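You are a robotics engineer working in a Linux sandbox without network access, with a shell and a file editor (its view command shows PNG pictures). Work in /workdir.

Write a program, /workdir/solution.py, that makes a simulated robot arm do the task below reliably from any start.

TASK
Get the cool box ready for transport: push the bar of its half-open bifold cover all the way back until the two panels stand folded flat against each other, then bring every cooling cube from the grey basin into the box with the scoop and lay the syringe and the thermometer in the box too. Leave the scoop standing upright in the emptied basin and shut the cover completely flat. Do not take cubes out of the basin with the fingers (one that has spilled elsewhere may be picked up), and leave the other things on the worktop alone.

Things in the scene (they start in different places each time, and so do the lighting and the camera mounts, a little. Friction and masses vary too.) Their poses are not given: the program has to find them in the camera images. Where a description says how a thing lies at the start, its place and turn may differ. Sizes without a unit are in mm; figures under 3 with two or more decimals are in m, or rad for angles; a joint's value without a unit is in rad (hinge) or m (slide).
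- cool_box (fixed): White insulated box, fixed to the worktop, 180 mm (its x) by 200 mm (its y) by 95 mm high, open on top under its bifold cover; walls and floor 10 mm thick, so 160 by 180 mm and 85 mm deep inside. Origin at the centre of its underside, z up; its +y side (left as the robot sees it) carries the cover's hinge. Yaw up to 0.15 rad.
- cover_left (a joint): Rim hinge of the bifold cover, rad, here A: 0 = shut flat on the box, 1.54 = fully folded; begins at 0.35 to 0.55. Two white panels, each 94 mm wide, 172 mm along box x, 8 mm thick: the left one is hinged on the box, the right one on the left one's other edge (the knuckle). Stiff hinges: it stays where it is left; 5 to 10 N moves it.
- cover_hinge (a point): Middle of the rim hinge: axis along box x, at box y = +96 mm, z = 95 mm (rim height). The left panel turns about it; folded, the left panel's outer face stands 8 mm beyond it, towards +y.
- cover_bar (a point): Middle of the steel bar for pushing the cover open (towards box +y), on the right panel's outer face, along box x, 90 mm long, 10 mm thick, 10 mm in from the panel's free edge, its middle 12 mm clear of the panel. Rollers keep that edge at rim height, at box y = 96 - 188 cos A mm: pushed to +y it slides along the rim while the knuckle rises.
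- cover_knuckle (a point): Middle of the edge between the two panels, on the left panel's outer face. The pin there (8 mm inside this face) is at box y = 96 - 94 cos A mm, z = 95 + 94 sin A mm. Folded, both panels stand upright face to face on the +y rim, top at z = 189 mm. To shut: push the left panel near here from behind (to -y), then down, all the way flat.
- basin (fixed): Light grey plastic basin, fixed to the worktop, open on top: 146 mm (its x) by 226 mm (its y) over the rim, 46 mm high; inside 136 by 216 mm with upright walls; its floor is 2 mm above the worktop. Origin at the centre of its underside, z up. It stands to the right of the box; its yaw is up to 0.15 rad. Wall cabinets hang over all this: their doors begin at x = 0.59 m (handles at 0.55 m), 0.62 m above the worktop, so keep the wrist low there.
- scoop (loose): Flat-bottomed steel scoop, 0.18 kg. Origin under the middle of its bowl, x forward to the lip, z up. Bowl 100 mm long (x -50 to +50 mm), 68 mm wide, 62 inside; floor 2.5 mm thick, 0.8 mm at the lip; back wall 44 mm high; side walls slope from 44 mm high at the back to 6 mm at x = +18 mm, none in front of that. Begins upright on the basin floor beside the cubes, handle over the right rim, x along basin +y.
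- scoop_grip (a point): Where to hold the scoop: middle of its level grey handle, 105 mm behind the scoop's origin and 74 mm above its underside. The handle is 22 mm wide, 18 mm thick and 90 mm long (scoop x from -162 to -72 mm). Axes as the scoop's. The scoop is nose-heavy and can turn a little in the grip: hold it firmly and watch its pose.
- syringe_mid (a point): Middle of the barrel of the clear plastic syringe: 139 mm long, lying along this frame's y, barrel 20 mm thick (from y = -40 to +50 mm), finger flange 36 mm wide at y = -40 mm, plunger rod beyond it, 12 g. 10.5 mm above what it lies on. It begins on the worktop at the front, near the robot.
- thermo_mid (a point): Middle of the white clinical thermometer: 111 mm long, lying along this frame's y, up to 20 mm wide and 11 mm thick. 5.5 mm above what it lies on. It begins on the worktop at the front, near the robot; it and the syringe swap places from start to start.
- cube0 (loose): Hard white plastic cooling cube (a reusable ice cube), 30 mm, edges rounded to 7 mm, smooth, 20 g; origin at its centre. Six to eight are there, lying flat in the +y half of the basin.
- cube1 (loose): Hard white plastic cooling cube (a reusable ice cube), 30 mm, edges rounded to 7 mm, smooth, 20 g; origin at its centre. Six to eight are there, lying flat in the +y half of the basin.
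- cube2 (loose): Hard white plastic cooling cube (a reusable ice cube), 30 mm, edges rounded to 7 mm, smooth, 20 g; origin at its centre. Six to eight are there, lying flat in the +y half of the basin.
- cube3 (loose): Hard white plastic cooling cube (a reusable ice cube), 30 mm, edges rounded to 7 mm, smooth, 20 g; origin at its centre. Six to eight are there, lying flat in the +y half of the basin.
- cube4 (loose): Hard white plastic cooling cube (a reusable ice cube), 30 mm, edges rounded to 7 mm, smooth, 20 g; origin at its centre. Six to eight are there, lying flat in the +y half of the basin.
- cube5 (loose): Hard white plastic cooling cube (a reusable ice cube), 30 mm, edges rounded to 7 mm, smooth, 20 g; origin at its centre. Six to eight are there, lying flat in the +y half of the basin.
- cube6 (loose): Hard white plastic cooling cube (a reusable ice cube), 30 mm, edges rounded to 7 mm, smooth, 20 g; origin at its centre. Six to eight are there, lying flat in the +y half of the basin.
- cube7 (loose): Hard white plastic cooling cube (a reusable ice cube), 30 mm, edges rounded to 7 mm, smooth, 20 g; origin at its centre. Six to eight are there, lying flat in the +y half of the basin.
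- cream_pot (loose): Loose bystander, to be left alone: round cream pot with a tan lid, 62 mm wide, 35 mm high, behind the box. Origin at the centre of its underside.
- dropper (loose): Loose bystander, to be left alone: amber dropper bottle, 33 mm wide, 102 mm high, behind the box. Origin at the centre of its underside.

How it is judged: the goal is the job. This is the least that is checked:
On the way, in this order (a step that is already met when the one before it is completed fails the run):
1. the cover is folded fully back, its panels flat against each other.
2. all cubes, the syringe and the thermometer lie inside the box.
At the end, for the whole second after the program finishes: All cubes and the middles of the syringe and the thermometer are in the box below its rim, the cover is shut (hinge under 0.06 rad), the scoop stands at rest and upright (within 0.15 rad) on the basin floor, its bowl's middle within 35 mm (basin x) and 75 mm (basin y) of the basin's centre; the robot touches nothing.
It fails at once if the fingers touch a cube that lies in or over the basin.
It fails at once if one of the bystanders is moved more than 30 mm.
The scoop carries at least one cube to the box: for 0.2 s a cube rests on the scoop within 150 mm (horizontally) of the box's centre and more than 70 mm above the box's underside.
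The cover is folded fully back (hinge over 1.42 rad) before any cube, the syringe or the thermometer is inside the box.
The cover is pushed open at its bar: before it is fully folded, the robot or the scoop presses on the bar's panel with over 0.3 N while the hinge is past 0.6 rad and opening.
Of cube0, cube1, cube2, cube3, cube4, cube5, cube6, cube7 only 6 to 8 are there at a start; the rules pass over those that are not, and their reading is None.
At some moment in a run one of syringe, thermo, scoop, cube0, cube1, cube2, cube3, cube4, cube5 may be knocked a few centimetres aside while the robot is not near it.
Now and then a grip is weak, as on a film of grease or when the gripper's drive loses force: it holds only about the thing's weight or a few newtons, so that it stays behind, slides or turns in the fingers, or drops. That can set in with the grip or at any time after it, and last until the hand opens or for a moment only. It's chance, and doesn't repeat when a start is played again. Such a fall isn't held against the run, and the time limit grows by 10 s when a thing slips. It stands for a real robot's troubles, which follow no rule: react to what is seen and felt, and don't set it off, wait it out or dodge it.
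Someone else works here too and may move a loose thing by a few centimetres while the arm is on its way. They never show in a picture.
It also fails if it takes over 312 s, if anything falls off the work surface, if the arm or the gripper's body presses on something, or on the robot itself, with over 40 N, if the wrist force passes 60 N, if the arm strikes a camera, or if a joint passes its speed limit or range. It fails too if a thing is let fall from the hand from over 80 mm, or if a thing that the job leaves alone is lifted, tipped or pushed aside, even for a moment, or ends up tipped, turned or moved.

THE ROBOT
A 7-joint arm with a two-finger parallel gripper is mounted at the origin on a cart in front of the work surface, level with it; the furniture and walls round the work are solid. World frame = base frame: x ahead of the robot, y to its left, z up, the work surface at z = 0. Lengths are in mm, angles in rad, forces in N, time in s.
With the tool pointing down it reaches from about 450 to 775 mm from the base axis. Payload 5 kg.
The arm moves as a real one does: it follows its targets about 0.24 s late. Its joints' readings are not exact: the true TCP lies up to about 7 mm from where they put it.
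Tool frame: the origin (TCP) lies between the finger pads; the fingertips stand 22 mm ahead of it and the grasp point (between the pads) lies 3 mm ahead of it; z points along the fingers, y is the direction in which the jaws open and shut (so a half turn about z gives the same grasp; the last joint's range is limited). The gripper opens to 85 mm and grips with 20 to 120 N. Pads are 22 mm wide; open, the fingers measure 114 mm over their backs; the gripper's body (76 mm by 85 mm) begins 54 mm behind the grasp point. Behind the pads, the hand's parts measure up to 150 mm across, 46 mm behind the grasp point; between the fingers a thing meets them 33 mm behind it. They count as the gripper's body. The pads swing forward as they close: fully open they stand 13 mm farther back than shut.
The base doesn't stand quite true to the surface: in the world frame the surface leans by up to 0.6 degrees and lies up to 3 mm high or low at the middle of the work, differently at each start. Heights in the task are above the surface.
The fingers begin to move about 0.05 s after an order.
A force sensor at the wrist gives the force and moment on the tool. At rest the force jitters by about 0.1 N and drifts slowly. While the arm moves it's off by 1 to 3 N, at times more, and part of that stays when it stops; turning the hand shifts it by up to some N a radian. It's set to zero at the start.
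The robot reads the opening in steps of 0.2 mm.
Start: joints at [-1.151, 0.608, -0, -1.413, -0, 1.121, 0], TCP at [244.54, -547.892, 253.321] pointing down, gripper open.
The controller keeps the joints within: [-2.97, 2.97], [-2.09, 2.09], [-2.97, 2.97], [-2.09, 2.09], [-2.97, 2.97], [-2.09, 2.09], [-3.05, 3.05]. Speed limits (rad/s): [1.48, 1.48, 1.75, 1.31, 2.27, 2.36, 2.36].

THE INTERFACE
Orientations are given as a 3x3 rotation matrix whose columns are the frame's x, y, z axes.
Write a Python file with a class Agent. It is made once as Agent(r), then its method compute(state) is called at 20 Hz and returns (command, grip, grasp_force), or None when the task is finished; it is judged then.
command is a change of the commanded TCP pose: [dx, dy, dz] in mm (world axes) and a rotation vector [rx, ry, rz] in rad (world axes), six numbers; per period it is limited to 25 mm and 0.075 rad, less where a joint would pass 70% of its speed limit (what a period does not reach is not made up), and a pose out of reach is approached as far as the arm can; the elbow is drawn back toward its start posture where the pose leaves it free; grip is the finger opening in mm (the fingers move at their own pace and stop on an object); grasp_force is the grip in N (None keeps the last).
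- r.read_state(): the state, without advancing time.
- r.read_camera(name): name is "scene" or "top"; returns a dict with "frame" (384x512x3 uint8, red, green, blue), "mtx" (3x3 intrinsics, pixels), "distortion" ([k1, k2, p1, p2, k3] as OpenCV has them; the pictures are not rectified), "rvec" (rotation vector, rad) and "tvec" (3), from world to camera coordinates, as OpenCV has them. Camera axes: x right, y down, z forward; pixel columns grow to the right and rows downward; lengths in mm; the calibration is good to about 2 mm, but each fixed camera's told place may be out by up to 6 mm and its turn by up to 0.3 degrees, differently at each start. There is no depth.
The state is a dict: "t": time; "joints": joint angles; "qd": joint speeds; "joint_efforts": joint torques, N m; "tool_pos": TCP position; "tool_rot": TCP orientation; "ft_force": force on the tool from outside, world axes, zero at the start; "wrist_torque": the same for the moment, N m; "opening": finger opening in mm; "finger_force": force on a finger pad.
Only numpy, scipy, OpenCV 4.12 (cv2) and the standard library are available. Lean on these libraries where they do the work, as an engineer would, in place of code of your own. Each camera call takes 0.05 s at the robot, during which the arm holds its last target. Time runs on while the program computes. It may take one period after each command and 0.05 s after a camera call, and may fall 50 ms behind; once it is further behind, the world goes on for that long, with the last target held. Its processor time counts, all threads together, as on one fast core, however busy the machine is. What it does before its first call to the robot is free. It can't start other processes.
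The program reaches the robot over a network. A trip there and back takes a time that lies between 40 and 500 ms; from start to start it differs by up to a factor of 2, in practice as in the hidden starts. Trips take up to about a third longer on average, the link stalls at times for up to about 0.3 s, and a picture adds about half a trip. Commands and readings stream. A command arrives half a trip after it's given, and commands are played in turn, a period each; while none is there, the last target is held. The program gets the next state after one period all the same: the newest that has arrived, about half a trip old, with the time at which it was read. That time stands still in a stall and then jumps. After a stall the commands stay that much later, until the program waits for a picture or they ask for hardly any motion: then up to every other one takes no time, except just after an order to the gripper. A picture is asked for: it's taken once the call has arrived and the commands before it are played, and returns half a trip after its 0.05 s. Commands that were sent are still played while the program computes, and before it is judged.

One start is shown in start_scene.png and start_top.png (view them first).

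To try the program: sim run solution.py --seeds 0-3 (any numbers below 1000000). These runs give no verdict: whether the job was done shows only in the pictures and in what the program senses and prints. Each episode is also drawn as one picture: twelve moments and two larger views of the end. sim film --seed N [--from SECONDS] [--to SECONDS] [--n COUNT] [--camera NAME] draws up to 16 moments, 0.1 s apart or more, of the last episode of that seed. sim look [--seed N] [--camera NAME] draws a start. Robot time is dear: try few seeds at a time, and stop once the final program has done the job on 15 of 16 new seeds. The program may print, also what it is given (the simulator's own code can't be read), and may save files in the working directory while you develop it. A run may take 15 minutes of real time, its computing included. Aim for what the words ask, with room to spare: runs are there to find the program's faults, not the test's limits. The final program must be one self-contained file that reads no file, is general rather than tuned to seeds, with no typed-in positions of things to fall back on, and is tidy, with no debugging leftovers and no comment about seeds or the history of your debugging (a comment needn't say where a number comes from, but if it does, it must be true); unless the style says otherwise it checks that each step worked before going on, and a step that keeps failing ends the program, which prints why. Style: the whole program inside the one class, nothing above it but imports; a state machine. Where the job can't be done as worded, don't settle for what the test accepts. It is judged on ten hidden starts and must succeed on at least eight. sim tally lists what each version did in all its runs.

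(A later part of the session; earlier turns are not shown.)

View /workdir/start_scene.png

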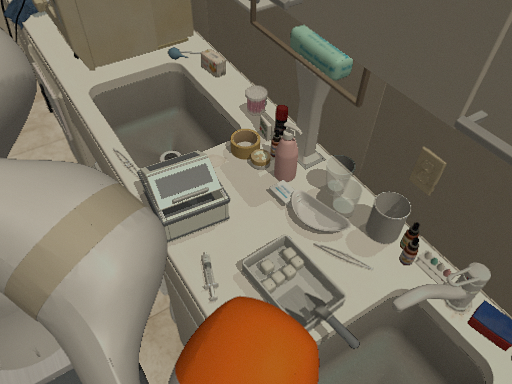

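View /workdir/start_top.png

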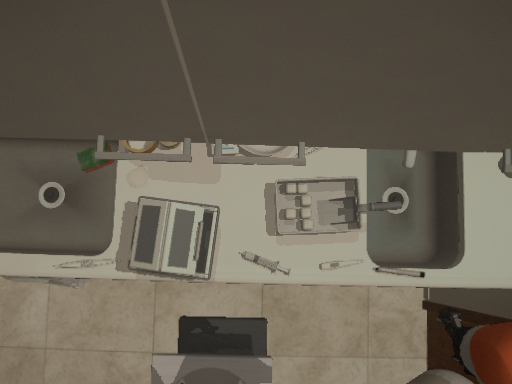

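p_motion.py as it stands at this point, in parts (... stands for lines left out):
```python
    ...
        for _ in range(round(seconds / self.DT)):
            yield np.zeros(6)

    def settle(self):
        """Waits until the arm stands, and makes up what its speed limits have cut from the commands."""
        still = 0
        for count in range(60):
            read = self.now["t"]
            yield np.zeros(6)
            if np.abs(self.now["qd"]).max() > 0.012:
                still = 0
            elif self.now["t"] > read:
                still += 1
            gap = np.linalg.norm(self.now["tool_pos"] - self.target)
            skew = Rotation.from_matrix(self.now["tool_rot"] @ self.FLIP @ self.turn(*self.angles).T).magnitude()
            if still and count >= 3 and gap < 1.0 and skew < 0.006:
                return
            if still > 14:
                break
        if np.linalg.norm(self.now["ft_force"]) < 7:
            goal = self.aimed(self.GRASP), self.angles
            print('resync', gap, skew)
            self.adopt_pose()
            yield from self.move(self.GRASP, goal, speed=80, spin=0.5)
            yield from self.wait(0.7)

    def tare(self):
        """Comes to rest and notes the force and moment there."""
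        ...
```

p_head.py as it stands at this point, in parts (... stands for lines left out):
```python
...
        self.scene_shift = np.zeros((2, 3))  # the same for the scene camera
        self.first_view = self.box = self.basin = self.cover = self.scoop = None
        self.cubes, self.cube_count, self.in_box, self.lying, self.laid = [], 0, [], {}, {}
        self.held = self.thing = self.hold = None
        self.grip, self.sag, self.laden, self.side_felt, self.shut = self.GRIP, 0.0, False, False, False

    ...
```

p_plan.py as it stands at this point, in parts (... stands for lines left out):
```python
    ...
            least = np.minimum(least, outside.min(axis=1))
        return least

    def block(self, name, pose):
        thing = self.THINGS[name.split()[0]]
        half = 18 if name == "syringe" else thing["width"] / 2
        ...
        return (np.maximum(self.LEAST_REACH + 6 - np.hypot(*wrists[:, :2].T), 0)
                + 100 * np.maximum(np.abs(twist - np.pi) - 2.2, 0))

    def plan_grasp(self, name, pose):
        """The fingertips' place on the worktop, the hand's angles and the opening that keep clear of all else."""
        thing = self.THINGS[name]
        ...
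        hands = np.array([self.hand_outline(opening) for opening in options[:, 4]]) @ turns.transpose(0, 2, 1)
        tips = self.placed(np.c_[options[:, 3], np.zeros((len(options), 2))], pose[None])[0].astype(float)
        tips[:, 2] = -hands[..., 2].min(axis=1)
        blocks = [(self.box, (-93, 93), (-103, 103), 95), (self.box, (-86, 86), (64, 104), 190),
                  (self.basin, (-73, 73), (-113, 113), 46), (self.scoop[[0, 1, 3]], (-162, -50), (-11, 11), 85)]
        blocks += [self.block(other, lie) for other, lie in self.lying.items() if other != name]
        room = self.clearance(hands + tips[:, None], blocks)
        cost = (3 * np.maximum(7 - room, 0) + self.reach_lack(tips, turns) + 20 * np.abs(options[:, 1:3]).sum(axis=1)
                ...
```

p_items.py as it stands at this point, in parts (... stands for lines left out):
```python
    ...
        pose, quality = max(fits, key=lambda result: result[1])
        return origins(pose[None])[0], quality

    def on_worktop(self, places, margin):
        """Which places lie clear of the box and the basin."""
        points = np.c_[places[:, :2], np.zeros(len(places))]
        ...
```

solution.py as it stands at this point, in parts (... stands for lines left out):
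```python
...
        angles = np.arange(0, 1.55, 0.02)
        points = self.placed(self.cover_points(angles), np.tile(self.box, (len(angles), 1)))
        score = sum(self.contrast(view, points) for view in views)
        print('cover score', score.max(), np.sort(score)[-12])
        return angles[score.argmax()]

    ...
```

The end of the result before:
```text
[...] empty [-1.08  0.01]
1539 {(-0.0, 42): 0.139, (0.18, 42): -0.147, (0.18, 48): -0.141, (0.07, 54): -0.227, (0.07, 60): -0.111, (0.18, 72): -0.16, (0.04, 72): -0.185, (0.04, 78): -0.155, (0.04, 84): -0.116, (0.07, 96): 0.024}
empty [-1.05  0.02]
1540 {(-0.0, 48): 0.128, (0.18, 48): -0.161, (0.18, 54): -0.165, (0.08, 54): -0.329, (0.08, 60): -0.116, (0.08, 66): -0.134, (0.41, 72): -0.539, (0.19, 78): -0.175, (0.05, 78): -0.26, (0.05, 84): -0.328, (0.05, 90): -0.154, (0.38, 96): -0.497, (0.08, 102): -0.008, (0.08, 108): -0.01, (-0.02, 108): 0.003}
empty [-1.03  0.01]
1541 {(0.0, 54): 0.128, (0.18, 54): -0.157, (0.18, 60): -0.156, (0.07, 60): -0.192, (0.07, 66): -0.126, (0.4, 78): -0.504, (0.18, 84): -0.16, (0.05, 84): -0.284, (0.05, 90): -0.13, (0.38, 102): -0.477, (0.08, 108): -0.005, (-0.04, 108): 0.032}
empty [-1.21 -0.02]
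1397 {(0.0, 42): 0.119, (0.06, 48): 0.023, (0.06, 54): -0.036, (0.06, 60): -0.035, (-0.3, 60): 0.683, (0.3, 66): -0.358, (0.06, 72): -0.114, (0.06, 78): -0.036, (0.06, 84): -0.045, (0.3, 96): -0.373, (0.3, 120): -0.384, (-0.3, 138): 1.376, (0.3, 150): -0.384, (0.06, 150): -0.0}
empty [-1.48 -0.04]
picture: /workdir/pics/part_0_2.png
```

```bash
cd /workdir; python3 - <<'E'
import re
def sub(f,a,b,new):
    s=open(f).read(); i=s.index(a); j=s.index(b,i+1) if b else len(s); open(f,'w').write(s[:i]+new+s[j:])
def rep(f,a,b):
    s=open(f).read(); assert a in s,(f,a); open(f,'w').write(s.replace(a,b))
sub('p_motion.py','    def settle','    def tare','''    def settle(self):
        """Waits until the hand stands at its target, and makes up what the arm's speed limits have cut off."""
        still = 0
        for count in range(80):
            before = self.now
            yield np.zeros(6)
            gap = np.linalg.norm(self.now["tool_pos"] - self.target)
            skew = Rotation.from_matrix(self.now["tool_rot"] @ self.FLIP @ self.turn(*self.angles).T).magnitude()
            if count >= 3 and gap < 0.5 and skew < 0.003:
                return
            if self.now["t"] > before["t"]:
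                moved = np.linalg.norm(self.now["tool_pos"] - before["tool_pos"])
                still = still + 1 if moved < 0.1 else 0
            if still > 14:
                break
        if np.linalg.norm(self.now["ft_force"]) < 7 and (gap > 1 or skew > 0.006):
            goal = self.aimed(self.GRASP), self.angles
            print('resync', gap, skew)
            self.adopt_pose()
            yield from self.move(self.GRASP, goal, speed=80, spin=0.5)
            yield from self.wait(0.7)

''')
sub('p_states.py','    def recover','    # ---------------------------------------------------------------- states: things','''    def recover(self):
        """Stops, eases off, and goes on according to what the hand still holds."""
        self.attempt("recover from slips and bumps", 8)
        force = self.now["ft_force"]
        if np.linalg.norm(force) > 10:
            back = self.sensed(self.GRASP) + 4 * force / np.linalg.norm(force)
            yield from self.move(self.GRASP, (back, None), speed=300)
        yield from self.settle()
        if self.basin is None:
            raise self.Failure("something is in the way at the box")
        if self.held == "scoop" and self.now["opening"] > 15:
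            return "set_down"
        if self.held and self.now["opening"] > 5:
            return "lay"
        if self.held and self.held != "scoop":
            self.lost[self.held] = self.aimed(self.TIP)
        return "let_go"

    def let_go(self):
        self.held = None
        yield from self.jaws(self.now["opening"] + 22)
        return "assess"

    # ---------------------------------------------------------------- states: the scoop

    def lip(self, sag=None):
        """The scoop's lip as a point of the hand."""
        return self.GRASP + self.turn(0, self.sag if sag is None else sag) @ (self.LIP - self.grip)

    def lip_stop(self, frame, x, y, z, pitch):
        """A stop for the lip, with the scoop along the frame's y."""
        return self.at(frame, x, y, z), (frame[2] + np.pi / 2, pitch - self.sag, 0)

    def nose_weight(self):
        """The moment of the scoop about the grip at the last tare, N m, less what the hand's lean accounts for."""
        turn = self.turn(*self.angles)
        return self.rest[3:] @ turn[:, 1] - self.LEAN_MOMENT * turn[2, 0] - self.moment_zero

    def droops(self):
        """Whether the scoop hangs far down from the grip."""
        expected = self.level_weight * np.cos(self.angles[1]) - 0.11 * self.sag
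        print('balance', round(self.nose_weight() - expected, 3))
        if self.nose_weight() < expected - 0.055 or self.now["finger_force"] < 40:
            self.say("the scoop hangs loose in the grip")
            return True
        return False

    def take_scoop(self):
        self.attempt("take the scoop", 8)
        place, angles, self.opening, self.grip, self.sag = self.plan_scoop_grasp()
        aside = np.r_[place[:2] + [45, 55], min(place[2] + 70, 215)]
        yield from self.move(self.GRASP, (self.at(self.box, -20, -40, 226), None), (aside, angles))
        if self.scoop_moved(self.picture("scene")):
            self.say("the scoop has been moved")
            return "assess"
        back = self.turn(*angles) @ self.UP
        yield from self.move(self.GRASP, (place + 58 * back, None), (place + 34 * back, None), speed=150)
        yield from self.tare()
        unloaded = self.rest
        blocked = lambda: np.linalg.norm(self.now["ft_force"] - unloaded[:3]) > 5
        if not (yield from self.move(self.GRASP, (place, None), speed=30 if self.upright() else 10, until=blocked)):
            self.say("a finger came down on something")
            yield from self.move(self.GRASP, (place + 50 * back, None))
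            return "assess"
        yield from self.settle()
        yield from self.jaws(0.0, 120.0)
        if not 15 < self.now["opening"] < 27:
            self.say("the scoop's handle is not between the fingers")
            return "let_go"
        yield from self.move(self.GRASP, (place + 10 * self.UP, None), speed=50)
        yield from self.tare()
        self.moment_zero = unloaded[3:] @ self.turn(*angles)[:, 1] - self.HAND_MOMENT * self.turn(*angles)[2, 0]
        self.level_weight = min(self.nose_weight(), 0.14)
        print('grip', self.now['opening'], self.now['finger_force'], self.nose_weight(), self.rest - unloaded)
        if self.now["opening"] < 15 or self.upright() and self.level_weight < 0.07:
            self.say("the scoop is not held firmly")
            yield from self.move(self.GRASP, (place, None), speed=20, until=blocked)
            return "let_go"
        self.held, self.fruitless = "scoop", 0
        if not self.upright():
            return "set_down"
        return "pour" if self.laden else "load" if len(self.cubes) else "park_scoop"

    def carry_to_basin(self, stop):
        """Brings the scoop's lip to a stop above the basin."""
        lip = self.lip()
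        if np.all(np.abs(self.within(self.basin, self.aimed(lip))[:2]) < (70, 112)):
            yield from self.move(lip, self.raised(lip, stop[0][2]), stop, speed=150)
        else:
            yield from self.move(lip, self.raised(lip, 135), self.lip_stop(self.box, 0, -125, 135, 0.35), stop)
        yield from self.tare()

    def lower_scoop(self):
        """Lowers the lip to just above the basin's floor, or to just above what it meets; True for the floor."""
        lip = self.lip()
        if (yield from self.move(lip, (np.r_[self.aimed(lip)[:2], 14], None), speed=40,
                                 until=lambda: self.resistance(lip, -self.UP) > 1.8)):
            return True
        yield self.command(lip, self.sensed(lip) + 6 * self.UP)
        return False

    def feel_floor(self):
        """Sets the lip on the basin's floor and learns from its height how the scoop has turned in the grip."""
        met = yield from self.touch(self.lip(), -self.UP, 40, force=1.1, lead=2.8, back=0.0)
        if met is None:
            return False
        sags = np.linspace(-0.4, 0.7, 56)
        drops = [(self.turn(*self.angles) @ (self.lip() - self.lip(sag)))[2] for sag in sags]
        sag = np.interp(met[2] - 1.7, drops, sags)
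        print('floor', met[2], 'sag', sag)
        if abs(sag - self.sag) > 0.28 or abs(sag) > 0.35:
            return False
        self.sag = sag
        return True

    def load(self):
        """Slides the lip along the basin's floor to the end wall, under the cubes, and tips the scoop back."""
        self.attempt("scoop up the cubes", 10)
        self.fruitless += 1
        frame, lane, entry, level_from = self.plan_stroke()
        across, along = self.turn(frame[2])[:, :2].T
        steep = lambda y: max(np.arctan2(48, y + 100), 0.4)
        feel_side = not self.side_felt and abs(lane) > 26
        x = 25 * np.sign(lane) if feel_side else lane
        yield from self.carry_to_basin(self.lip_stop(frame, x, entry, 62, steep(entry)))
        if self.droops():
            return "set_down"
        if (yield from self.lower_scoop()) and feel_side:
            met = yield from self.touch(self.lip(), np.sign(lane) * across, 18, force=1.0, back=1.5)
            error = np.inf if met is None else self.within(frame, met)[0] - 34.2 * np.sign(lane)
            print('side', error)
            if abs(error) < 7:
                self.bias[1] += across * error
                self.side_felt = True
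            yield from self.move(self.lip(), (self.at(frame, lane, entry, 14), None), speed=30)
        if not (yield from self.feel_floor()):
            self.say("the scoop's lip does not meet the floor where it should")
            return "review_basin"
        lip, level_from = self.lip(), max(entry, level_from)
        stops = [self.lip_stop(frame, lane, y, 1.9, steep(y)) for y in np.arange(entry, level_from + 1, 8.0)]
        yield from self.move(lip, *stops, self.lip_stop(frame, lane, level_from + 14, 1.6, 0.07), speed=40)
        yield from self.tare()
        met = yield from self.creep(lip, along, 101 - self.within(frame, self.aimed(lip))[1], 9, 7.0, back=2)
        if met is None:
            met = yield from self.creep(lip, along, 22, 4, 2.2, back=1.5)
        if met is None:
            self.say("the scoop has slid back in the grip")
            return "let_go"
        end = self.within(frame, met)[1]
        print('lane', lane, entry, 'end', end)
        if end > 103:
            self.grip, end = self.grip + [end - 108.7, 0, 0], 108.7
        lip = self.lip()
        yield from self.move(lip, *(self.lip_stop(frame, lane, end - 2.5, z, pitch)
                                    for z, pitch in ((3, 0.0), (17, -0.11), (44, -0.32))), speed=50, spin=0.7)
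        yield from self.move(lip, self.lip_stop(frame, 0.7 * lane, end - 25, 80, -0.32), speed=100)
        yield from self.tare()
        swept = np.abs(self.cubes[:, 0] - lane * np.cos(frame[2] - self.basin[2])) < 46
        self.unswept = self.cubes[~swept]
        return "set_down" if self.droops() else "pour"

    def pour(self):
        """Lowers the bowl into the box and lets the cubes slide off, each load in another place."""
        x, y = ((36, 46), (-36, 46), (0, 26))[min(self.tries["pour"], 2)]
        self.attempt("pour", 10)
        lip, stop = self.lip(), lambda *pose: self.lip_stop(self.box, x, *pose)
        way = [self.raised(lip, 105)]
        if abs(self.angles[0] - self.box[2] - np.pi / 2) > 0.6:
            way += [self.raised(lip, 150), self.lip_stop(self.basin, 0, 80, 150, -0.28)]
        near = self.within(self.box, self.aimed(lip))[1] > -150
        way += [self.raised(lip, 155) if near else stop(-140, 155, -0.28)]
        yield from self.move(lip, *way, stop(y, 155, -0.28), speed=180)
        yield from self.move(lip, stop(y, 108, -0.08), speed=100)
        height = 54.0
        if not (yield from self.move(lip, stop(y, height, 0.08), speed=60, until=lambda: self.now["ft_force"][2] > 4)):
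            height = self.sensed(lip)[2] + 12
            yield from self.move(lip, (np.r_[self.aimed(lip)[:2], height], None))
        yield from self.move(lip, stop(y - 2, height - 2, 0.4), stop(y - 20, height, 0.68), speed=80, spin=0.9)
        yield from self.wait(0.4)
        yield from self.move(lip, stop(y - 28, 100, 0.62), stop(y - 28, 135, 0.35), speed=150)
        return "review_basin"

    def review_basin(self):
        """Looks into the basin while the scoop is over the box."""
        lip = self.lip()
        if self.within(self.box, self.aimed(lip))[1] < -100:
            yield from self.move(lip, self.raised(lip, 135), self.lip_stop(self.box, 0, 20, 135, 0.35))
        count, self.cubes = len(self.cubes), self.cubes_in_basin(self.look())
        print('cubes', self.cubes.round(2).tolist())
        yield from self.tare()
        if len(self.cubes) < count:
            self.fruitless = 0
        if self.droops() or self.fruitless >= 2:
            return "set_down"
        return "load" if len(self.cubes) else "park_scoop"

    def park_scoop(self):
        """Stands the scoop on the floor of the emptied basin."""
        yield from self.carry_to_basin(self.lip_stop(self.basin, 0, 35, 62, 0.2))
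        if self.droops():
            return "set_down"
        yield from self.lower_scoop()
        if (yield from self.feel_floor()):
            yield from self.move(self.lip(), self.lip_stop(self.basin, 0, 30, 2.2, 0.015), speed=30)
            yield from self.settle()
        return "let_go"

    def set_down(self):
        """Puts the scoop into the basin, however it hangs in the grip, so that it can be gripped afresh."""
        lean = (self.basin[2] + np.pi / 2, -0.2, 0)
        x, y, z = self.within(self.basin, self.aimed(self.GRASP))
        if abs(x) > 70 or abs(y) > 165 or abs(self.angles[0] - lean[0]) > 0.6 or not self.upright():
            up = self.raised(self.GRASP, 255)[0]
            up[0] = min(up[0], 525)
            yield from self.move(self.GRASP, self.raised(self.GRASP, 215), (up, None),
                                 (np.r_[up[0], self.basin[1], 255], lean), (self.at(self.basin, 0, -85, 215), None), speed=120)
        elif z > 95:
            yield from self.move(self.GRASP, self.raised(self.GRASP, 150), (self.at(self.basin, 0, -85, max(z, 150)), lean), speed=60)
        else:
            return "let_go"
        yield from self.tare()
        pushed = lambda limit: lambda: np.linalg.norm(self.now["ft_force"] - self.rest[:3]) > limit
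        if not (yield from self.move(self.GRASP, (self.at(self.basin, 0, -95, 140), None), speed=25, until=pushed(3))):
            yield self.command(self.GRASP, self.sensed(self.GRASP))
        if not (yield from self.move(self.GRASP, (self.at(self.basin, 0, -135, 82), (lean[0], -0.1, 0)), speed=18, until=pushed(8))):
            yield self.command(self.GRASP, self.sensed(self.GRASP))
        return "let_go"

''')
rep('p_states.py','''    def parked(self):
        x, y, z = self.within(self.basin, self.scoop[:3])
        return abs(x) < 30 and abs(y) < 68 and z < 9 and np.abs(self.scoop[4:]).max() < 0.12
''','''    def upright(self):
        """Whether the scoop stood level when it was last seen."""
        return np.abs(self.scoop[4:]).max() < 0.12

    def parked(self):
        x, y, z = self.within(self.basin, self.scoop[:3])
        return abs(x) < 30 and abs(y) < 68 and z < 9 and self.upright()
''')
rep('p_states.py','''        level = (np.clip(self.angles[0], 1.2, 5.5), 0, 0)
        lookout = (self.at(self.box, -110, 250, 207), level)
''','''        lookout = (self.at(self.box, -110, 250, 207), (self.box[2] + 2.0, 0, 0))
        level = ((self.angles[0] + lookout[1][0]) / 2, 0, 0)
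''')
rep('p_states.py','''        self.cubes = self.cubes_in_basin(views)
''','''        self.cubes = self.cubes_in_basin(views, self.scoop)
''')
rep('p_states.py',"self.cubes.tolist(),self.laden","self.cubes.round(2).tolist(),self.laden")
rep('p_states.py',"30, force=4, lead=1.5)","30, force=4, lead=1.4)")
rep('p_states.py',"3.5, 1.5, back=3.0)","3.0, 0.95, back=3.0)")
rep('p_states.py',"18, 17, 1.2, back=5)","18, 15, 1.1, back=5)")
rep('p_states.py','''            yield from self.jaws(self.THINGS[name]["width"] + 16)
            return "assess"
''','''            return "let_go"
''')
rep('p_states.py','''        self.lying = self.things_left(views)
''','''        self.lying, self.last_views = self.things_left(views), views
''')
rep('p_head.py','''    GRIP = np''','''    HAND_MOMENT, LEAN_MOMENT = 1.2, 1.6  # N m at the sensor for the sine of the pitch: bare hand, and with the scoop
    GRIP = np''')
rep('p_head.py','''        self.held = self.thing''','''        self.unswept, self.lost, self.last_views = np.zeros((0, 3)), {}, None
        self.moment_zero = self.level_weight = self.fruitless = 0
        self.held = self.thing''')
rep('p_plan.py','''        blocks = [(self.box, (-93, 93), (-103, 103), 95), (self.box, (-86, 86), (64, 104), 190),
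                  (self.basin, (-73, 73), (-113, 113), 46), (self.scoop[[0, 1, 3]], (-162, -50), (-11, 11), 85)]
''','''        blocks = self.fixtures() + [(self.scoop[[0, 1, 3]], (-162, -50), (-11, 11), 85)]
''')
rep('p_plan.py','''    def block(self''','''    def fixtures(self):
        """The walls of the box and the basin and the folded cover, as blocks."""
        blocks = [(self.box, (-86, 86), (80, 104), 190), (self.box, (-46, 46), (64, 100), 112)]
        for frame, x, y, wall, top in ((self.box, 80, 90, 12, 96), (self.basin, 68, 108, 5, 46)):
            for sign in (-1, 1):
                blocks += [(frame, (sign * x, sign * (x + wall)), (-y - wall, y + wall), top),
                           (frame, (-x - wall, x + wall), (sign * y, sign * (y + wall)), top)]
        return blocks

    def block(self''')
sub('p_plan.py','        walls = [','        contents','''        walls = self.fixtures()[:6] + [(self.box, xs, ys, 96) for xs, ys in (
            ((85, 200), (-200, 200)), ((-200, -85), (-200, 200)), ((-200, 200), (-200, -95)), ((-200, 200), (95, 200)))]
''')
rep('p_plan.py','''    def plan_grasp(''','''    def plan_scoop_grasp(self):
        """The grasp point's place, the hand's angles and opening, the scoop's point held and its sag in the hand."""
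        turn = self.turn(*self.scoop[3:])
        if self.upright():
            options = self.grid([self.GRIP[0], -112, -128], [74], [0], [80, 56, 40])
        else:
            options = self.grid([self.GRIP[0], -115, -138], [74, 82, 87], np.arange(-0.6, 1.01, 0.2), [60, 44])
            options = options[(options[:, 2] < 0.45) | (options[:, 0] < -130)]
        grips = np.c_[options[:, 0], np.zeros(len(options)), options[:, 1]]
        places, turns = self.scoop[:3] + grips @ turn.T, turn @ Rotation.from_euler("y", -options[:, 2]).as_matrix()
        tips = places + turns @ (self.TIP - self.GRASP)
        hands = np.array([self.hand_outline(opening) for opening in options[:, 3]]) @ turns.transpose(0, 2, 1) + tips[:, None]
        room = np.minimum(self.clearance(hands, self.fixtures()), hands[..., 2].min(axis=1))
        cost = (3 * np.maximum(7 - room, 0) + self.reach_lack(tips, turns) + 25 * np.arccos(turns[:, 2, 2].clip(-1, 1))
                + 12 * np.abs(options[:, 2]) + 0.1 * np.linalg.norm(grips - self.GRIP, axis=1) - 0.05 * options[:, 3])
        best = cost.argmin()
        print('scoop grasp', options[best], room[best])
        if room[best] < -3 or turns[best, 2, 2] < 0.6:
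            raise self.Failure("the scoop lies so that its handle cannot be gripped")
        angles = Rotation.from_matrix(turns[best]).as_euler("ZYX")
        return places[best], np.r_[self.wrapped(angles[0]), angles[1:]], options[best, 3], grips[best], options[best, 2]

    def plan_grasp(''')
sub('p_find.py','    def find_scoop','    # ---------------------------------------------------------------- cubes','''    def find_scoop(self, views):
        """The scoop's pose (x, y, z, heading, pitch, roll): standing in the basin, or else however it has fallen."""
        spots = self.grid(np.arange(-40, 41, 5.0), np.arange(-66, 62, 5.0), [2], np.arange(-0.7, 0.71, 0.07), [0], [0])
        spots[:, :3] = self.placed(spots[:, :3], self.basin[None])[0]
        pose, quality = self.fit_scoop(views, spots + [0, 0, 0, self.basin[2] + np.pi / 2, 0, 0], [3, 3, 0, 0.04, 0, 0])
        print('scoop quality', quality)
        if quality < 0.6:
            fallen, match = self.fit_scoop(views, self.fallen_poses(views[0]), [4, 4, 4, 0.05, 0.07, 0.12], 8, 14)
            print('fallen', fallen, match)
            if match > quality + 0.07:
                pose, quality = fallen, match
        if quality < 0.3:
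            raise self.Failure("the scoop is not to be seen")
        return np.r_[pose[:3], Rotation.from_euler("ZYX", pose[3:]).as_euler("ZYX")]

    def fallen_poses(self, top):
        """Poses of the scoop that put its handle on one of the dark bars that are new in the top view."""
        xs, ys = np.arange(330, 760, 3.0), np.arange(self.basin[1] - 300, self.box[1] + 130, 3.0)
        image, first = (self.plan_view(view, (0, 0, 0), xs, ys, 70) for view in (top, self.first_view))
        i, j = np.mgrid[-14:15, -14:15] * 3.0
        headings, maps = np.arange(24) * np.pi / 24, []
        for heading in headings:
            along, across = i * np.cos(heading) + j * np.sin(heading), j * np.cos(heading) - i * np.sin(heading)
            strips = [np.float32((abs(along) < 36) & (abs(across - offset) < half)) for offset, half in ((0, 8), (-16, 4), (16, 4))]
            middle, left, right = (cv2.filter2D(image, -1, strip / strip.sum()) for strip in strips)
            change = cv2.filter2D(np.abs(image - first), -1, strips[0] / strips[0].sum())
            maps.append(np.tanh(change / 0.15) * (np.tanh((left - middle) / 0.4) + np.tanh((right - middle) / 0.4)))
        bars = np.c_[self.grid(xs, ys), headings[np.argmax(maps, axis=0).ravel()]]
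        poses = []
        for x, y, heading in self.peaks(bars, np.max(maps, axis=0).ravel(), 10, 30):
            lies = self.grid(np.arange(12, 175, 11.0), (-129, -117, -105), (heading, heading + np.pi),
                             np.arange(-0.75, 1.3, 0.17), (0, -0.45, 0.45, -np.pi / 2, np.pi / 2, np.pi))
            handles = top["eye"] + np.outer((lies[:, 0] - top["eye"][2]) / (70 - top["eye"][2]), [x, y, 70] - top["eye"])
            turns = Rotation.from_euler("ZYX", lies[:, 2:]).as_matrix()
            origins = handles - lies[:, 1:2] * turns[:, :, 0] - 74 * turns[:, :, 2]
            lowest = origins[:, 2] - np.abs(turns[:, 2, :2]) @ [50, 34]
            poses.append(np.c_[origins, lies[:, 2:]][(lowest > -12) & (lowest < 90)])
        return np.vstack(poses)

    def scoop_moved(self, view):
        """Whether a picture clearly shows the scoop somewhere else than where it was seen."""
        shifts = self.grid(np.arange(-50, 51, 5.0), np.arange(-50, 51, 5.0), [0], np.arange(-0.4, 0.41, 0.1), [0], [0])
        pose, quality = self.fit_scoop([view], self.scoop + shifts, [3, 3, 0, 0.04, 0, 0])
        there = self.refine(self.scoop_scorer([view], 12, "fine"), self.scoop, [1.5, 1.5, 0, 0.01, 0, 0], 3)[1]
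        print('follow', pose - self.scoop, quality, there)
        return self.upright() and quality > there + 0.15

''')
rep('p_find.py','def fit_scoop(self, views, starts, spread):','def fit_scoop(self, views, starts, spread, count=3, rounds=8):')
rep('p_find.py','''pose, spread, 8)
                for pose in self.peaks(starts, scores, 3, 10)]''','''pose, spread, rounds)
                for pose in self.peaks(starts, scores, count, 10)]''')
sub('p_find.py','    def cubes_in_basin','    def cubes_on_scoop','''    def cubes_in_basin(self, views, scoop=None):
        """Less is asked of a cube that was seen before and not touched since, more of a patch beside the scoop."""
        cubes = self.find_cubes(views, self.basin, np.arange(-56, 57, 2.0), np.arange(-96, 97, 2.0), 29, 0.25)
        least = np.full(len(cubes), 0.52)
        least[(np.linalg.norm(cubes[:, None, :2] - self.unswept[:, :2], axis=2) < 8).any(axis=1)] = 0.25
        if scoop is not None and len(cubes):
            x, y, _ = self.within(scoop[[0, 1, 3]], self.placed(cubes, self.basin[None])[0]).T
            least[(x > -110) & (x < 35) & (np.abs(y) < 66)] = 0.7
        return cubes[cubes[:, 2] > least]

''')
sub('p_find.py','            if name not in self.laid:','    def follow_thing','''            if name in self.laid:
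                continue
            pose, quality = self.find_item(name, views, xs, ys)
            print(name, pose, quality)
            if quality >= self.THINGS[name]["least_match"]:
                left[name] = pose
            elif name in self.lost and (np.abs(self.within(self.box, self.lost[name])[:2]) < (75, 85)).all():
                self.say(f"the {name} slipped out over the box and is not on the worktop: it lies inside")
                self.laid[name] = np.r_[self.lost[name][:2], self.box[2]]
            else:
                left[name] = self.find_by_outline(name, views, xs, ys)
        return left

''')
rep('p_items.py','''    def on_worktop''','''    def find_by_outline(self, name, views, xs, ys):
        """A thing that has landed with its mark down, sought where the worktop has got darker since the last look."""
        now, before = (self.plan_view(view, (0, 0, 0), xs, ys, 6) for view in (views[0], (self.last_views or [self.first_view])[0]))
        places = self.grid(xs, ys)
        fresh = cv2.GaussianBlur(np.tanh((before - now - 0.02).clip(0) / 0.05), (0, 0), 8).ravel() * self.on_worktop(places, 6)
        outline = self.item_model(name)[1]

        def score(poses):
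            points = self.placed(np.c_[outline, np.full(len(outline), 7.0)], poses)
            values = [self.sample(view, points) for view in views]
            return np.mean([np.tanh((v[:, 0::2] - v[:, 1::2]) / 0.1).clip(-0.2).mean(axis=1) for v in values], axis=0)

        near = np.arange(-39, 40, 3.0)
        poses = np.vstack([self.grid(x + near, y + near, np.arange(0, 2 * np.pi, 0.1)) for x, y in self.peaks(places, fresh, 2, 70)])
        pose, quality = max((self.refine(score, start, [1.5, 1.5, 0.04], 6, 64)
                             for start in self.peaks(poses, self.scan(score, poses), 6, 6)), key=lambda result: result[1])
        print('outline', pose, quality)
        if quality < 0.3:
            raise self.Failure(f"the {name} is not to be seen")
        self.unmarked.add(name)
        return pose

    def on_worktop''')
rep('p_head.py','''        self.moment_zero =''','''        self.unmarked = set()
        self.moment_zero =''')
rep('p_find.py','''        near = np.arange(-90, 91, 2.0)
''','''        if name in self.unmarked:
            return pose
        near = np.arange(-90, 91, 2.0)
''')
rep('p_find.py',"there > 0.8 * quality and there > 0.25","there > quality - 0.13 and there > 0.2")
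E
sh mk.sh
cat > hook.py <<'E'


_Log = Agent
class Agent(_Log):
    """Test only: opens the fingers a little at a chosen moment to imitate a lost grip."""
    def compute(s, st):
        out = super().compute(st)
        if out is None: return out
        if not hasattr(s, '_plan'):
            s._plan, s._t0, s._st = None, 0, None
        if s._plan is None and s.box is not None:
            s._plan = list(PLAN[min(PLAN, key=lambda k: abs(k[0]-s.box[0])+abs(k[1]-s.box[1]))]); s._until = None
        if s.state != s._st: s._st, s._t0 = s.state, st['t']
        if s._plan and s._until is None and s.state == s._plan[0][0] and s.tries[s._plan[0][1]] >= s._plan[0][2] and st['t']-s._t0 >= s._plan[0][3]:
            s._until, s._w = st['t']+s._plan[0][4], st['opening']+s._plan[0][5]; print('HOOK', st['t'], s._plan.pop(0))
        if s._until is not None:
            if st['t'] < s._until: return out[0], s._w, 20.
            s._until = None
        return out
E
cat > plan1.py <<'E'
PLAN={(481,136):[('pour','pour',1,0.5,.6,4)],(512,106):[('pour','pour',1,3.6,.6,4)],(514,124):[('pour','pour',1,1.3,.6,4)],(499,146):[('pour','pour',1,0.9,.15,2.2),('lay','pick up the syringe',1,.4,.5,5),('lay','pick up the thermometer',1,.6,.5,5)]}
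E
cat dev.py hook.py plan1.py > test.py; python3 -c "import test" ; sim run test.py --seeds 1-4 > r2.txt; grep -v "cover score" r2.txt | cut -c1-220
```

```text
seed 1: ran (238.82 s, 3.34 s of it while the program computed)
  peaks (forces smoothed over 0.04 s; joint_speed as a share of its limit): {'wrist_N': 28.55, 'joint_speed': 0.49}; upsets: ['cube1 knocked at 39.7 s']
  printed:
    log 222901_1756
       0.0 s  survey
       0.7 s  feel_box
      11.9 s  open_cover
      20.0 s  feel_inside
    bias [ 6.8  -8.85  3.36] box [481.47 136.39   0.13]
      27.8 s  assess
    basin [ 572.59 -173.52    0.01    0.55   -1.59] [0.68, 0.68, 0.68, 0.4]
    scoop quality 0.6762912273406982
    cover 1.54 scoop [  0.46 -48.83   2.  ] [1.62 0.   0.  ] cubes [[50.0, 72.0, 0.97], [50.0, 34.0, 0.96], [18.0, 74.0, 0.93], [-50.0, 36.0, 0.93], [-14.0, 72.0, 0.92], [-48.0, 72.0, 0.92], [-14.0, 32.0, 0.83]] False
      29.8 s  take_scoop
    scoop grasp [-95.  74.   0.  80.] 17.753983112458457
    follow [-0.98  8.    0.    0.    0.    0.  ] 0.5364044904708862 0.5207688808441162
    grip 20.244000000000003 117.29779601097107 0.136230912675829 [ 0.47  0.29 -1.75 -0.14 -0.01  0.01]
      39.1 s  load
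    balance 0.0
    side 1.568700714699915
    floor 0.4820638237581534 sag -0.01195032449385231
    lane -30.0 4.0 end 111.26090561330273
    balance 0.108
      59.7 s  pour
    HOOK 60.1583 ('pour', 'pour', 1, 0.5, 0.6, 4)
      61.0 s  the scoop slipped out during pour
      61.0 s  recover
      61.7 s  let_go
      62.4 s  assess
    scoop quality 0.33125412464141846
    fallen [546.88 -99.27  29.02   1.58  -0.44   0.  ] 0.6826505661010742
    cover 1.54 scoop [-24.63  74.61  29.02] [ 1.58 -0.44  0.  ] cubes [[52.0, 70.0, 0.97], [50.0, 34.0, 0.96], [26.0, 90.0, 0.95], [-6.0, 38.0, 0.9], [-36.0, 38.0, 0.86]] True
      64.5 s  take_scoop
    scoop grasp [-95.   74.   -0.4  44. ] 8.77870361084016
    follow [ 0.64 -0.01  0.   -0.01  0.    0.  ] 0.5809219479560852 0.5799881219863892
    grip 19.521 117.4922525882721 0.026476763491935652 [-0.05  1.37 -2.56 -0.04 -0.    0.01]
      75.9 s  set_down
      86.6 s  let_go
      87.3 s  assess
    scoop quality 0.6218124628067017
    cover 1.54 scoop [ -1.9  -16.89   2.  ] [1.6 0.  0. ] cubes [[52.0, 70.0, 0.97], [26.0, 90.0, 0.97], [50.0, 34.0, 0.96], [-16.0, -48.0, 0.91], [14.0, -20.0, 0.91], [-22.0, 80.0, 0.68], [-52.0, 52.0, 0.68]] True
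      90.7 s  take_scoop
    scoop grasp [-95.  74.   0.  80.] 10.999999999999993
    follow [ 5.02 -4.95  0.   -0.04  0.    0.  ] 0.5154167413711548 0.5045438408851624
    grip 20.244000000000003 116.98373794555664 0.15884005789271463 [-0.15  0.11 -2.34 -0.16 -0.01  0.01]
      99.4 s  pour
     106.8 s  review_basin
    cubes [[52.0, 70.0, 0.97], [26.0, 90.0, 0.97], [50.0, 34.0, 0.96], [-50.0, 52.0, 0.68], [-22.0, 80.0, 0.67]]
    balance -0.014
     107.6 s  load
    balance -0.004
    floor 2.587583309905739 sag 0.008933218799887486
    lane 32.5 4.0 end 110.5171946380298
    balance 0.077
     126.1 s  pour
     132.8 s  review_basin
    cubes [[-50.0, 52.0, 0.67], [-22.0, 80.0, 0.58]]
    balance -0.014
     133.6 s  load
    balance -0.007
    floor 4.424991512576241 sag 0.0370032429247953
    lane -32.5 4.0 end 108.53230586917822
    balance 0.06
     150.9 s  pour
     157.4 s  review_basin
    cubes []
    balance -0.024
     158.2 s  park_scoop
    balance -0.006
    floor 2.75011425604292 sag 0.04541192908909147
     165.3 s  let_go
     165.9 s  assess
    scoop quality 0.6764920949935913
    cover 1.54 scoop [  1.86 -17.54   2.  ] [1.59 0.   0.  ] cubes [] False
    stray 0.25110927 [670.   -71.52]
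    [0.86, 0.45, 0.46, 0.43, 0.35] syringe [408.37 -84.67   1.78] 0.859306812286377
    [0.69, 0.38, 0.36, 0.37, 0.34] thermometer [ 391.11 -265.73    1.54] 0.6883155107498169
    in box 7 of 7 [0.99 0.99 0.98 0.98 0.95 0.95 0.93] lying {'syringe': array([408.37, -84.67,   1.78]), 'thermometer': array([ 391.11, -265.73,    1.54])}
     169.3 s  pick
    room 24.214756015425394
    [0.84, 0.45, 0.49, 0.42, 0.39] follow [-0.56 -0.71  0.01] 0.841575026512146 0.8297518
    room 24.214756015425394
    pick syringe [408.37 -84.67   1.78] [407.54 -80.76   2.79] [1.78 0.   0.09] [407.4  -80.78   1.11]
    width 18.075
     183.8 s  lay
    placing room 7.8831307140290505 1.5840822571236863
    lay [-12.   -30.    15.79] [3.28 0.   0.09] False None 18.075
     195.2 s  assess
    scoop quality 0.6797832250595093
    cover 1.54 scoop [  1.86 -17.98   2.  ] [1.59 0.   0.  ] cubes [] False
    stray 0.25035182 [678.   146.48]
    [0.69, 0.39, 0.4, 0.34, 0.3] thermometer [ 391.09 -265.77    1.54] 0.6924940347671509
    in box 7 of 7 [0.99 0.99 0.99 0.98 0.95 0.95 0.93] lying {'thermometer': array([ 391.09, -265.77,    1.54])}
     197.2 s  pick
    room 46.39687287759672
    [0.77, 0.25, 0.24, 0.23, 0.24] follow [ 0.08  1.   -0.  ] 0.7695868611335754 0.7648546
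    room 46.39687287759672
    pick thermometer [ 391.09 -265.77    1.54] [ 391.48 -253.77   -0.  ] [1.54 0.   0.  ] [ 391.43 -253.78   -0.35]
    width 17.593
     212.1 s  lay
    placing room 18.726303308761658 -10.0
    lay [ 0. -0. 37.] [1.52 0.   0.  ] True [481.42 136.37  41.74] 17.593
     223.8 s  assess
    scoop quality 0.6795620918273926
    cover 1.54 scoop [  1.87 -18.01   2.  ] [1.59 0.   0.  ] cubes [] False
    stray 0.24958383 [670.   -71.52]
    in box 8 of 7 [0.99 0.98 0.98 0.95 0.95 0.95 0.93 0.79] lying {}
     225.6 s  shut_cover
    shut [477.56 166.77 103.11]
     235.1 s  assess
    scoop quality 0.6812663078308105
    cover 0.02 scoop [  1.82 -17.68   2.  ] [1.59 0.   0.  ] cubes [] False
     236.9 s  the box is packed and shut
seed 2: ran (163.42 s, 12.97 s of it while the program computed)
  peaks (forces smoothed over 0.04 s; joint_speed as a share of its limit): {'wrist_N': 24.51, 'joint_speed': 0.49}; upsets: ['syringe was moved 19 mm at 2.8 s', 'cube4 knocked at 47.8 s']
  printed:
    log 222902_1758
       0.0 s  survey
       0.6 s  feel_box
      13.1 s  open_cover
      21.4 s  feel_inside
    bias [-2.22 -4.47  3.13] box [512.31 105.78  -0.12]
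      28.4 s  assess
    basin [ 568.78 -202.36   -0.07   -1.52   -1.43] [0.71, 0.43, 0.71, 0.35]
    scoop quality 0.674042820930481
    cover 1.54 scoop [  1.78 -51.02   2.  ] [1.45 0.   0.  ] cubes [[50.0, 78.0, 0.99], [18.0, 76.0, 0.98], [-16.0, 34.0, 0.98], [-18.0, 70.0, 0.98], [-50.0, 74.0, 0.98], [-50.0, 36.0, 0.97], [16.0, 34.0, 0.95]] False
      30.4 s  take_scoop
    scoop grasp [-95.  74.   0.  80.] 19.199583895248765
    follow [ 1.03  1.21  0.   -0.01  0.    0.  ] 0.6872465014457703 0.6868432760238647
    grip 20.003 117.20186948776245 0.1216277638573472 [ 0.27 -0.61 -2.19 -0.12  0.01  0.01]
      39.7 s  load
    balance 0.013
    side 1.4761566252586888
    floor 0.9698279604103845 sag -0.007164408923593045
    lane -32.5 4.0 end 110.97988519916461
    balance 0.113
      61.2 s  pour
    HOOK 64.8417 ('pour', 'pour', 1, 3.6, 0.6, 4)
      65.7 s  the scoop slipped out during pour
      65.7 s  recover
      66.4 s  let_go
      67.0 s  assess
    scoop quality 0.4082280099391937
    fallen [483.7   -8.71 147.5    4.42  -0.7   -1.46] 0.3625776767730713
    cover 1.54 scoop [37.74 67.08  2.  ] [1.51 0.   0.  ] cubes [[18.0, 76.0, 0.99], [50.0, 78.0, 0.99], [22.0, 36.0, 0.97]] True
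      69.3 s  take_scoop
    scoop grasp [-95.  74.   0.  80.] 16.557367494689203
    follow [-0.19 -8.86  0.    0.06  0.    0.  ] 0.5730639100074768 0.5431786179542542
      78.4 s  the scoop's handle is not between the fingers
      78.4 s  let_go
      79.0 s  assess
    scoop quality 0.4077046811580658
    fallen [484.9   -5.53 143.85   4.42  -0.7   -1.45] 0.365200936794281
    cover 1.54 scoop [37.69 67.14  2.  ] [1.51 0.   0.  ] cubes [[18.0, 76.0, 0.99], [50.0, 78.0, 0.99], [22.0, 36.0, 0.97]] True
      82.1 s  take_scoop
    scoop grasp [-95.  74.   0.  80.] 16.561519830269688
    follow [-0.35 -8.87  0.    0.06  0.    0.  ] 0.5759944319725037 0.5397533178329468
      91.2 s  the scoop's handle is not between the fingers
      91.2 s  let_go
      91.9 s  assess
    scoop quality 0.4074759781360626
    fallen [483.97  -7.02 145.57   4.42  -0.7   -1.45] 0.37309497594833374
    cover 1.54 scoop [37.71 67.    2.  ] [1.51 0.   0.  ] cubes [[18.0, 76.0, 0.99], [50.0, 78.0, 0.99], [22.0, 36.0, 0.97]] True
      95.0 s  take_scoop
    scoop grasp [-95.  74.   0.  80.] 16.54154620794516
    follow [-0.21 -8.55  0.    0.06  0.    0.  ] 0.572278618812561 0.5377295017242432
     104.5 s  the scoop's handle is not between the fingers
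     104.5 s  let_go
     105.2 s  assess
    scoop quality 0.40856412053108215
    fallen [483.66  -7.09 146.01   4.41  -0.71  -1.44] 0.3710281252861023
    cover 1.54 scoop [37.68 67.06  2.  ] [1.51 0.   0.  ] cubes [[18.0, 76.0, 0.99], [50.0, 78.0, 0.99], [22.0, 36.0, 0.97]] True
     108.3 s  take_scoop
    scoop grasp [-95.  74.   0.  80.] 16.567561628293475
    follow [-0.23 -8.67  0.    0.06  0.    0.  ] 0.5746204257011414 0.5378896594047546
     117.2 s  the scoop's handle is not between the fingers
     117.2 s  let_go
     117.8 s  assess
    scoop quality 0.4075682759284973
    fallen [484.45  -6.38 144.83   4.42  -0.7   -1.43] 0.36721742153167725
    cover 1.54 scoop [37.74 67.08  2.  ] [1.51 0.   0.  ] cubes [[18.0, 76.0, 0.99], [50.0, 78.0, 0.99], [22.0, 36.0, 0.97]] True
     120.9 s  take_scoop
    scoop grasp [-95.  74.   0.  80.] 16.600739129134126
    follow [-0.27 -8.69  0.    0.06  0.    0.  ] 0.5737770795822144 0.5411030054092407
     129.8 s  the scoop's handle is not between the fingers
     129.8 s  let_go
     130.5 s  assess
    scoop quality 0.40771323442459106
    fallen [507.18 -68.76 124.43   4.42  -0.76  -0.48] 0.36569201946258545
    cover 1.54 scoop [37.65 67.04  2.  ] [1.51 0.   0.  ] cubes [[18.0, 76.0, 0.99], [50.0, 78.0, 0.99], [22.0, 36.0, 0.97]] True
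     133.6 s  take_scoop
    scoop grasp [-95.  74.   0.  80.] 16.513894365672016
    follow [-0.13 -8.6   0.    0.06  0.    0.  ] 0.5737699866294861 0.5483536124229431
     142.6 s  the scoop's handle is not between the fingers
     142.6 s  let_go
     143.2 s  assess
    scoop quality 0.4080117344856262
    fallen [484.28  -6.62 145.15   4.42  -0.7   -1.45] 0.3673257827758789
    cover 1.54 scoop [37.77 67.17  2.  ] [1.51 0.   0.  ] cubes [[18.0, 76.0, 0.99], [50.0, 78.0, 0.99], [22.0, 36.0, 0.97]] True
     146.3 s  take_scoop
    scoop grasp [-95.  74.   0.  80.] 16.51543716979164
    follow [-0.38 -8.83  0.    0.06  0.    0.  ] 0.5701561570167542 0.5391404628753662
     156.6 s  the scoop's handle is not between the fingers
     156.6 s  let_go
     157.2 s  assess
    scoop quality 0.40885353088378906
    fallen [483.96  -6.26 145.22   4.41  -0.71  -1.44] 0.3689729571342468
    cover 1.54 scoop [37.63 67.01  2.  ] [1.51 0.   0.  ] cubes [[18.0, 76.0, 0.99], [50.0, 78.0, 0.99], [22.0, 36.0, 0.97]] True
     160.3 s  take_scoop
     160.3 s  giving up in take_scoop: 8 tries to take the scoop were not enough
seed 3: ran (210.33 s, 3.98 s of it while the program computed)
  peaks (forces smoothed over 0.04 s; joint_speed as a share of its limit): {'wrist_N': 56.11, 'joint_speed': 0.58}; upsets: ['syringe was moved 25 mm at 1.8 s', 'cube5 knocked at 29.9 s']
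  printed:
    log 222902_1761
       0.0 s  survey
       0.7 s  feel_box
      15.3 s  open_cover
      23.7 s  feel_inside
    bias [3.47 2.91 1.  ] box [514.16 124.12   0.03]
      31.6 s  assess
    basin [ 584.24 -203.67    0.07   -0.36    1.94] [0.63, 0.64, 0.26, 0.63]
    scoop quality 0.653856635093689
    cover 1.54 scoop [-13.68 -48.82   2.  ] [1.63 0.   0.  ] cubes [[50.0, 76.0, 0.96], [-22.0, 90.0, 0.93], [-52.0, 72.0, 0.93], [18.0, 70.0, 0.88], [16.0, 36.0, 0.86], [-52.0, 32.0, 0.85]] False
      33.6 s  take_scoop
    scoop grasp [-95.  74.   0.  80.] 19.14870805960635
    follow [-20.17 -19.9    0.    -0.05   0.     0.  ] 0.36218661069869995 0.2791266441345215
    grip 20.244000000000003 116.61756922141649 0.12344427586647563 [-0.17 -0.18 -2.32 -0.12 -0.01  0.  ]
      43.0 s  load
    balance 0.016
    side -1.692186317679102
    floor 1.5901493800836306 sag -0.0010778483958840679
    lane 27.5 4.0 end 109.46425252911588
    balance 0.074
      64.5 s  pour
    HOOK 65.7583 ('pour', 'pour', 1, 1.3, 0.6, 4)
      66.7 s  the scoop slipped out during pour
      66.7 s  recover
      67.4 s  let_go
      68.0 s  assess
    scoop quality 0.25520408153533936
    fallen [564.31 -33.78   8.17   1.56   0.01  -0.01] 0.6608064770698547
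    cover 1.54 scoop [ -7.42 170.9    8.17] [ 1.56  0.01 -0.01] cubes [[-48.0, 32.0, 0.9], [-54.0, 72.0, 0.9], [-30.0, 90.0, 0.82]] True
      69.8 s  take_scoop
    scoop grasp [-95.  74.   0.  80.] 18.015073877813293
    follow [-1.5  17.09  0.    0.    0.    0.  ] 0.27921298146247864 0.21510128676891327
    grip 19.279999999999998 117.58657336235046 0.1412253001197769 [-0.55  0.06 -1.95 -0.14  0.01 -0.  ]
      79.1 s  pour
      85.7 s  review_basin
    cubes [[-54.0, 72.0, 0.9], [-26.0, 90.0, 0.89], [-48.0, 32.0, 0.83]]
    balance -0.016
      86.6 s  load
    balance 0.002
    floor 11.236787777662983 sag 0.10149326014601694
    lane -32.5 4.0 end 98.90230042172382
     101.8 s  the hand bumped into something during load
     101.8 s  recover
     102.7 s  set_down
     102.7 s  let_go
     103.3 s  assess
    scoop quality 0.5019523501396179
    fallen [ 542.   -133.44  101.14    1.65    1.05    3.17] 0.5253751277923584
    cover 1.54 scoop [-28.98  54.46   2.  ] [1.64 0.   0.  ] cubes [[-40.0, 28.0, 0.95], [-16.0, 50.0, 0.85], [-56.0, -90.0, 0.61]] True
     106.5 s  take_scoop
    scoop grasp [-95.  74.   0.  80.] 10.999999999999986
    follow [ -2.29 -42.1    0.    -0.19   0.     0.  ] 0.2817767262458801 0.13207277655601501
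    grip 20.003 117.40270614624023 0.1701178540374211 [-0.19  0.25 -2.32 -0.17 -0.02 -0.01]
     116.4 s  pour
     123.3 s  review_basin
    cubes []
    balance -0.023
     124.2 s  park_scoop
    balance -0.002
    floor 4.909838213480555 sag 0.02548721445613929
     131.4 s  let_go
     132.0 s  assess
    scoop quality 0.6701827049255371
    cover 1.54 scoop [  1.16 -17.73   2.  ] [1.64 0.   0.  ] cubes [] False
    stray 0.39489233 [678.   -89.67]
    [0.89, 0.42, 0.43, 0.44, 0.43] syringe [ 423.56 -208.45    1.63] 0.88862144947052
    [0.7, 0.38, 0.4, 0.4, 0.35] thermometer [430.33 -78.49   1.71] 0.7015178203582764
    in box 4 of 6 [0.97 0.97 0.86 0.85] lying {'syringe': array([ 423.56, -208.45,    1.63]), 'thermometer': array([430.33, -78.49,   1.71])}
     135.5 s  pick
    room 28.48767394484547
    [0.56, 0.46, 0.51, 0.42, 0.53] follow [ -9.07 -24.89   3.1 ] 0.5550171732902527 0.5247261
    room 28.48767394484547
    pick syringe [ 423.56 -208.45    1.63] [ 423.34 -204.46   -0.  ] [1.63 0.   0.  ] [ 423.28 -204.46   -3.55]
    width 18.075
     152.3 s  lay
    placing room 9.739030697822784 6.0
    lay [  6. -24.  13.] [4.17 0.   0.  ] False None 18.075
     166.0 s  assess
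    scoop quality 0.6726717352867126
    cover 1.54 scoop [  1.17 -17.75   2.  ] [1.64 0.   0.  ] cubes [] False
    stray 0.48914748 [404.   192.33]
    [0.7, 0.41, 0.41, 0.41, 0.41] thermometer [430.35 -78.66   1.71] 0.70280921459198
    in box 4 of 6 [0.97 0.97 0.86 0.85] lying {'thermometer': array([430.35, -78.66,   1.71])}
     168.5 s  pick
    room 18.563004933689427
    [0.68, 0.26, 0.26, 0.26, 0.17] follow [0.36 0.49 0.01] 0.675860583782196 0.66886526
    room 18.563004933689427
    pick thermometer [430.35 -78.66   1.71] [428.66 -66.78  -0.  ] [1.71 0.   0.  ] [428.55 -66.79  -3.17]
    width 17.111
     182.7 s  lay
    placing room 19.88218496621763 -10.0
    lay [ 0. -0. 37.] [1.61 0.   0.  ] True [514.2  124.12  41.59] 17.111
     194.5 s  assess
    scoop quality 0.6721956729888916
    cover 1.54 scoop [  1.15 -17.72   2.  ] [1.64 0.   0.  ] cubes [] False
    stray 0.40008554 [678.   -89.67]
    in box 5 of 6 [0.97 0.97 0.86 0.86 0.8 ] lying {}
     196.3 s  shut_cover
    shut [513.28 154.73 102.72]
     206.5 s  assess
    scoop quality 0.6733613014221191
    cover 0.02 scoop [  1.2  -17.77   2.  ] [1.64 0.   0.  ] cubes [] False
     208.3 s  the box is packed and shut
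seed 4: ran (74.21 s, 1.85 s of it while the program computed)
  peaks (forces smoothed over 0.04 s; joint_speed as a share of its limit): {'wrist_N': 24.79, 'joint_speed': 0.55}
  printed:
    log 222902_1757
       0.0 s  survey
       0.7 s  feel_box
      13.3 s  open_cover
      21.9 s  feel_inside
    bias [ 7.26 -3.26  6.23] box [499.46 146.13  -0.13]
      30.9 s  assess
    basin [ 576.51 -187.39    0.11    3.06   -1.49] [0.72, 0.37, 0.72, 0.73]
    scoop quality 0.6812520623207092
    cover 1.54 scoop [ 17.56 -48.2    2.  ] [1.71 0.   0.  ] cubes [[52.0, 74.0, 0.93], [-16.0, 74.0, 0.93], [-50.0, 40.0, 0.92], [-50.0, 74.0, 0.91], [-14.0, 40.0, 0.89], [18.0, 72.0, 0.87]] False
      32.9 s  take_scoop
    scoop grasp [-95.  74.   0.  80.] 17.818221189902886
    follow [-0.54  4.98  0.    0.01  0.    0.  ] 0.4887283742427826 0.4881543815135956
    grip 20.244000000000003 117.28119492530823 0.14413866162870242 [ 0.34 -0.37 -1.92 -0.14 -0.03  0.  ]
      42.9 s  load
    balance -0.012
    side 2.4617044432392916
    floor 0.4259107774852282 sag -0.012501295174721967
    lane -32.5 4.0 end 111.54502514478317
    balance 0.119
      65.9 s  pour
    HOOK 66.8333 ('pour', 'pour', 1, 0.9, 0.15, 2.2)
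      67.3 s  the scoop slipped out during pour
      67.3 s  recover
      68.1 s  let_go
      68.7 s  assess
    scoop quality 0.2676626443862915
    fallen [501.37 -22.41  19.93   1.54   0.6    3.05] 0.6710566282272339
    cover 1.54 scoop [-56.45 172.27  19.93] [1.54 0.6  3.05] cubes [[54.0, 72.0, 0.94], [20.0, 76.0, 0.93]] False
      70.9 s  take_scoop
    scoop grasp [-138.   74.    1.   60.] -1.2812077938858977
      70.9 s  giving up in take_scoop: the scoop lies so that its handle cannot be gripped
seed 1 drawn, picture: /workdir/pics/film_24_1.png
seed 2 drawn, picture: /workdir/pics/film_24_2.png
seed 3 drawn, picture: /workdir/pics/film_24_3.png
seed 4 drawn, picture: /workdir/pics/film_24_4.png
4 run
```

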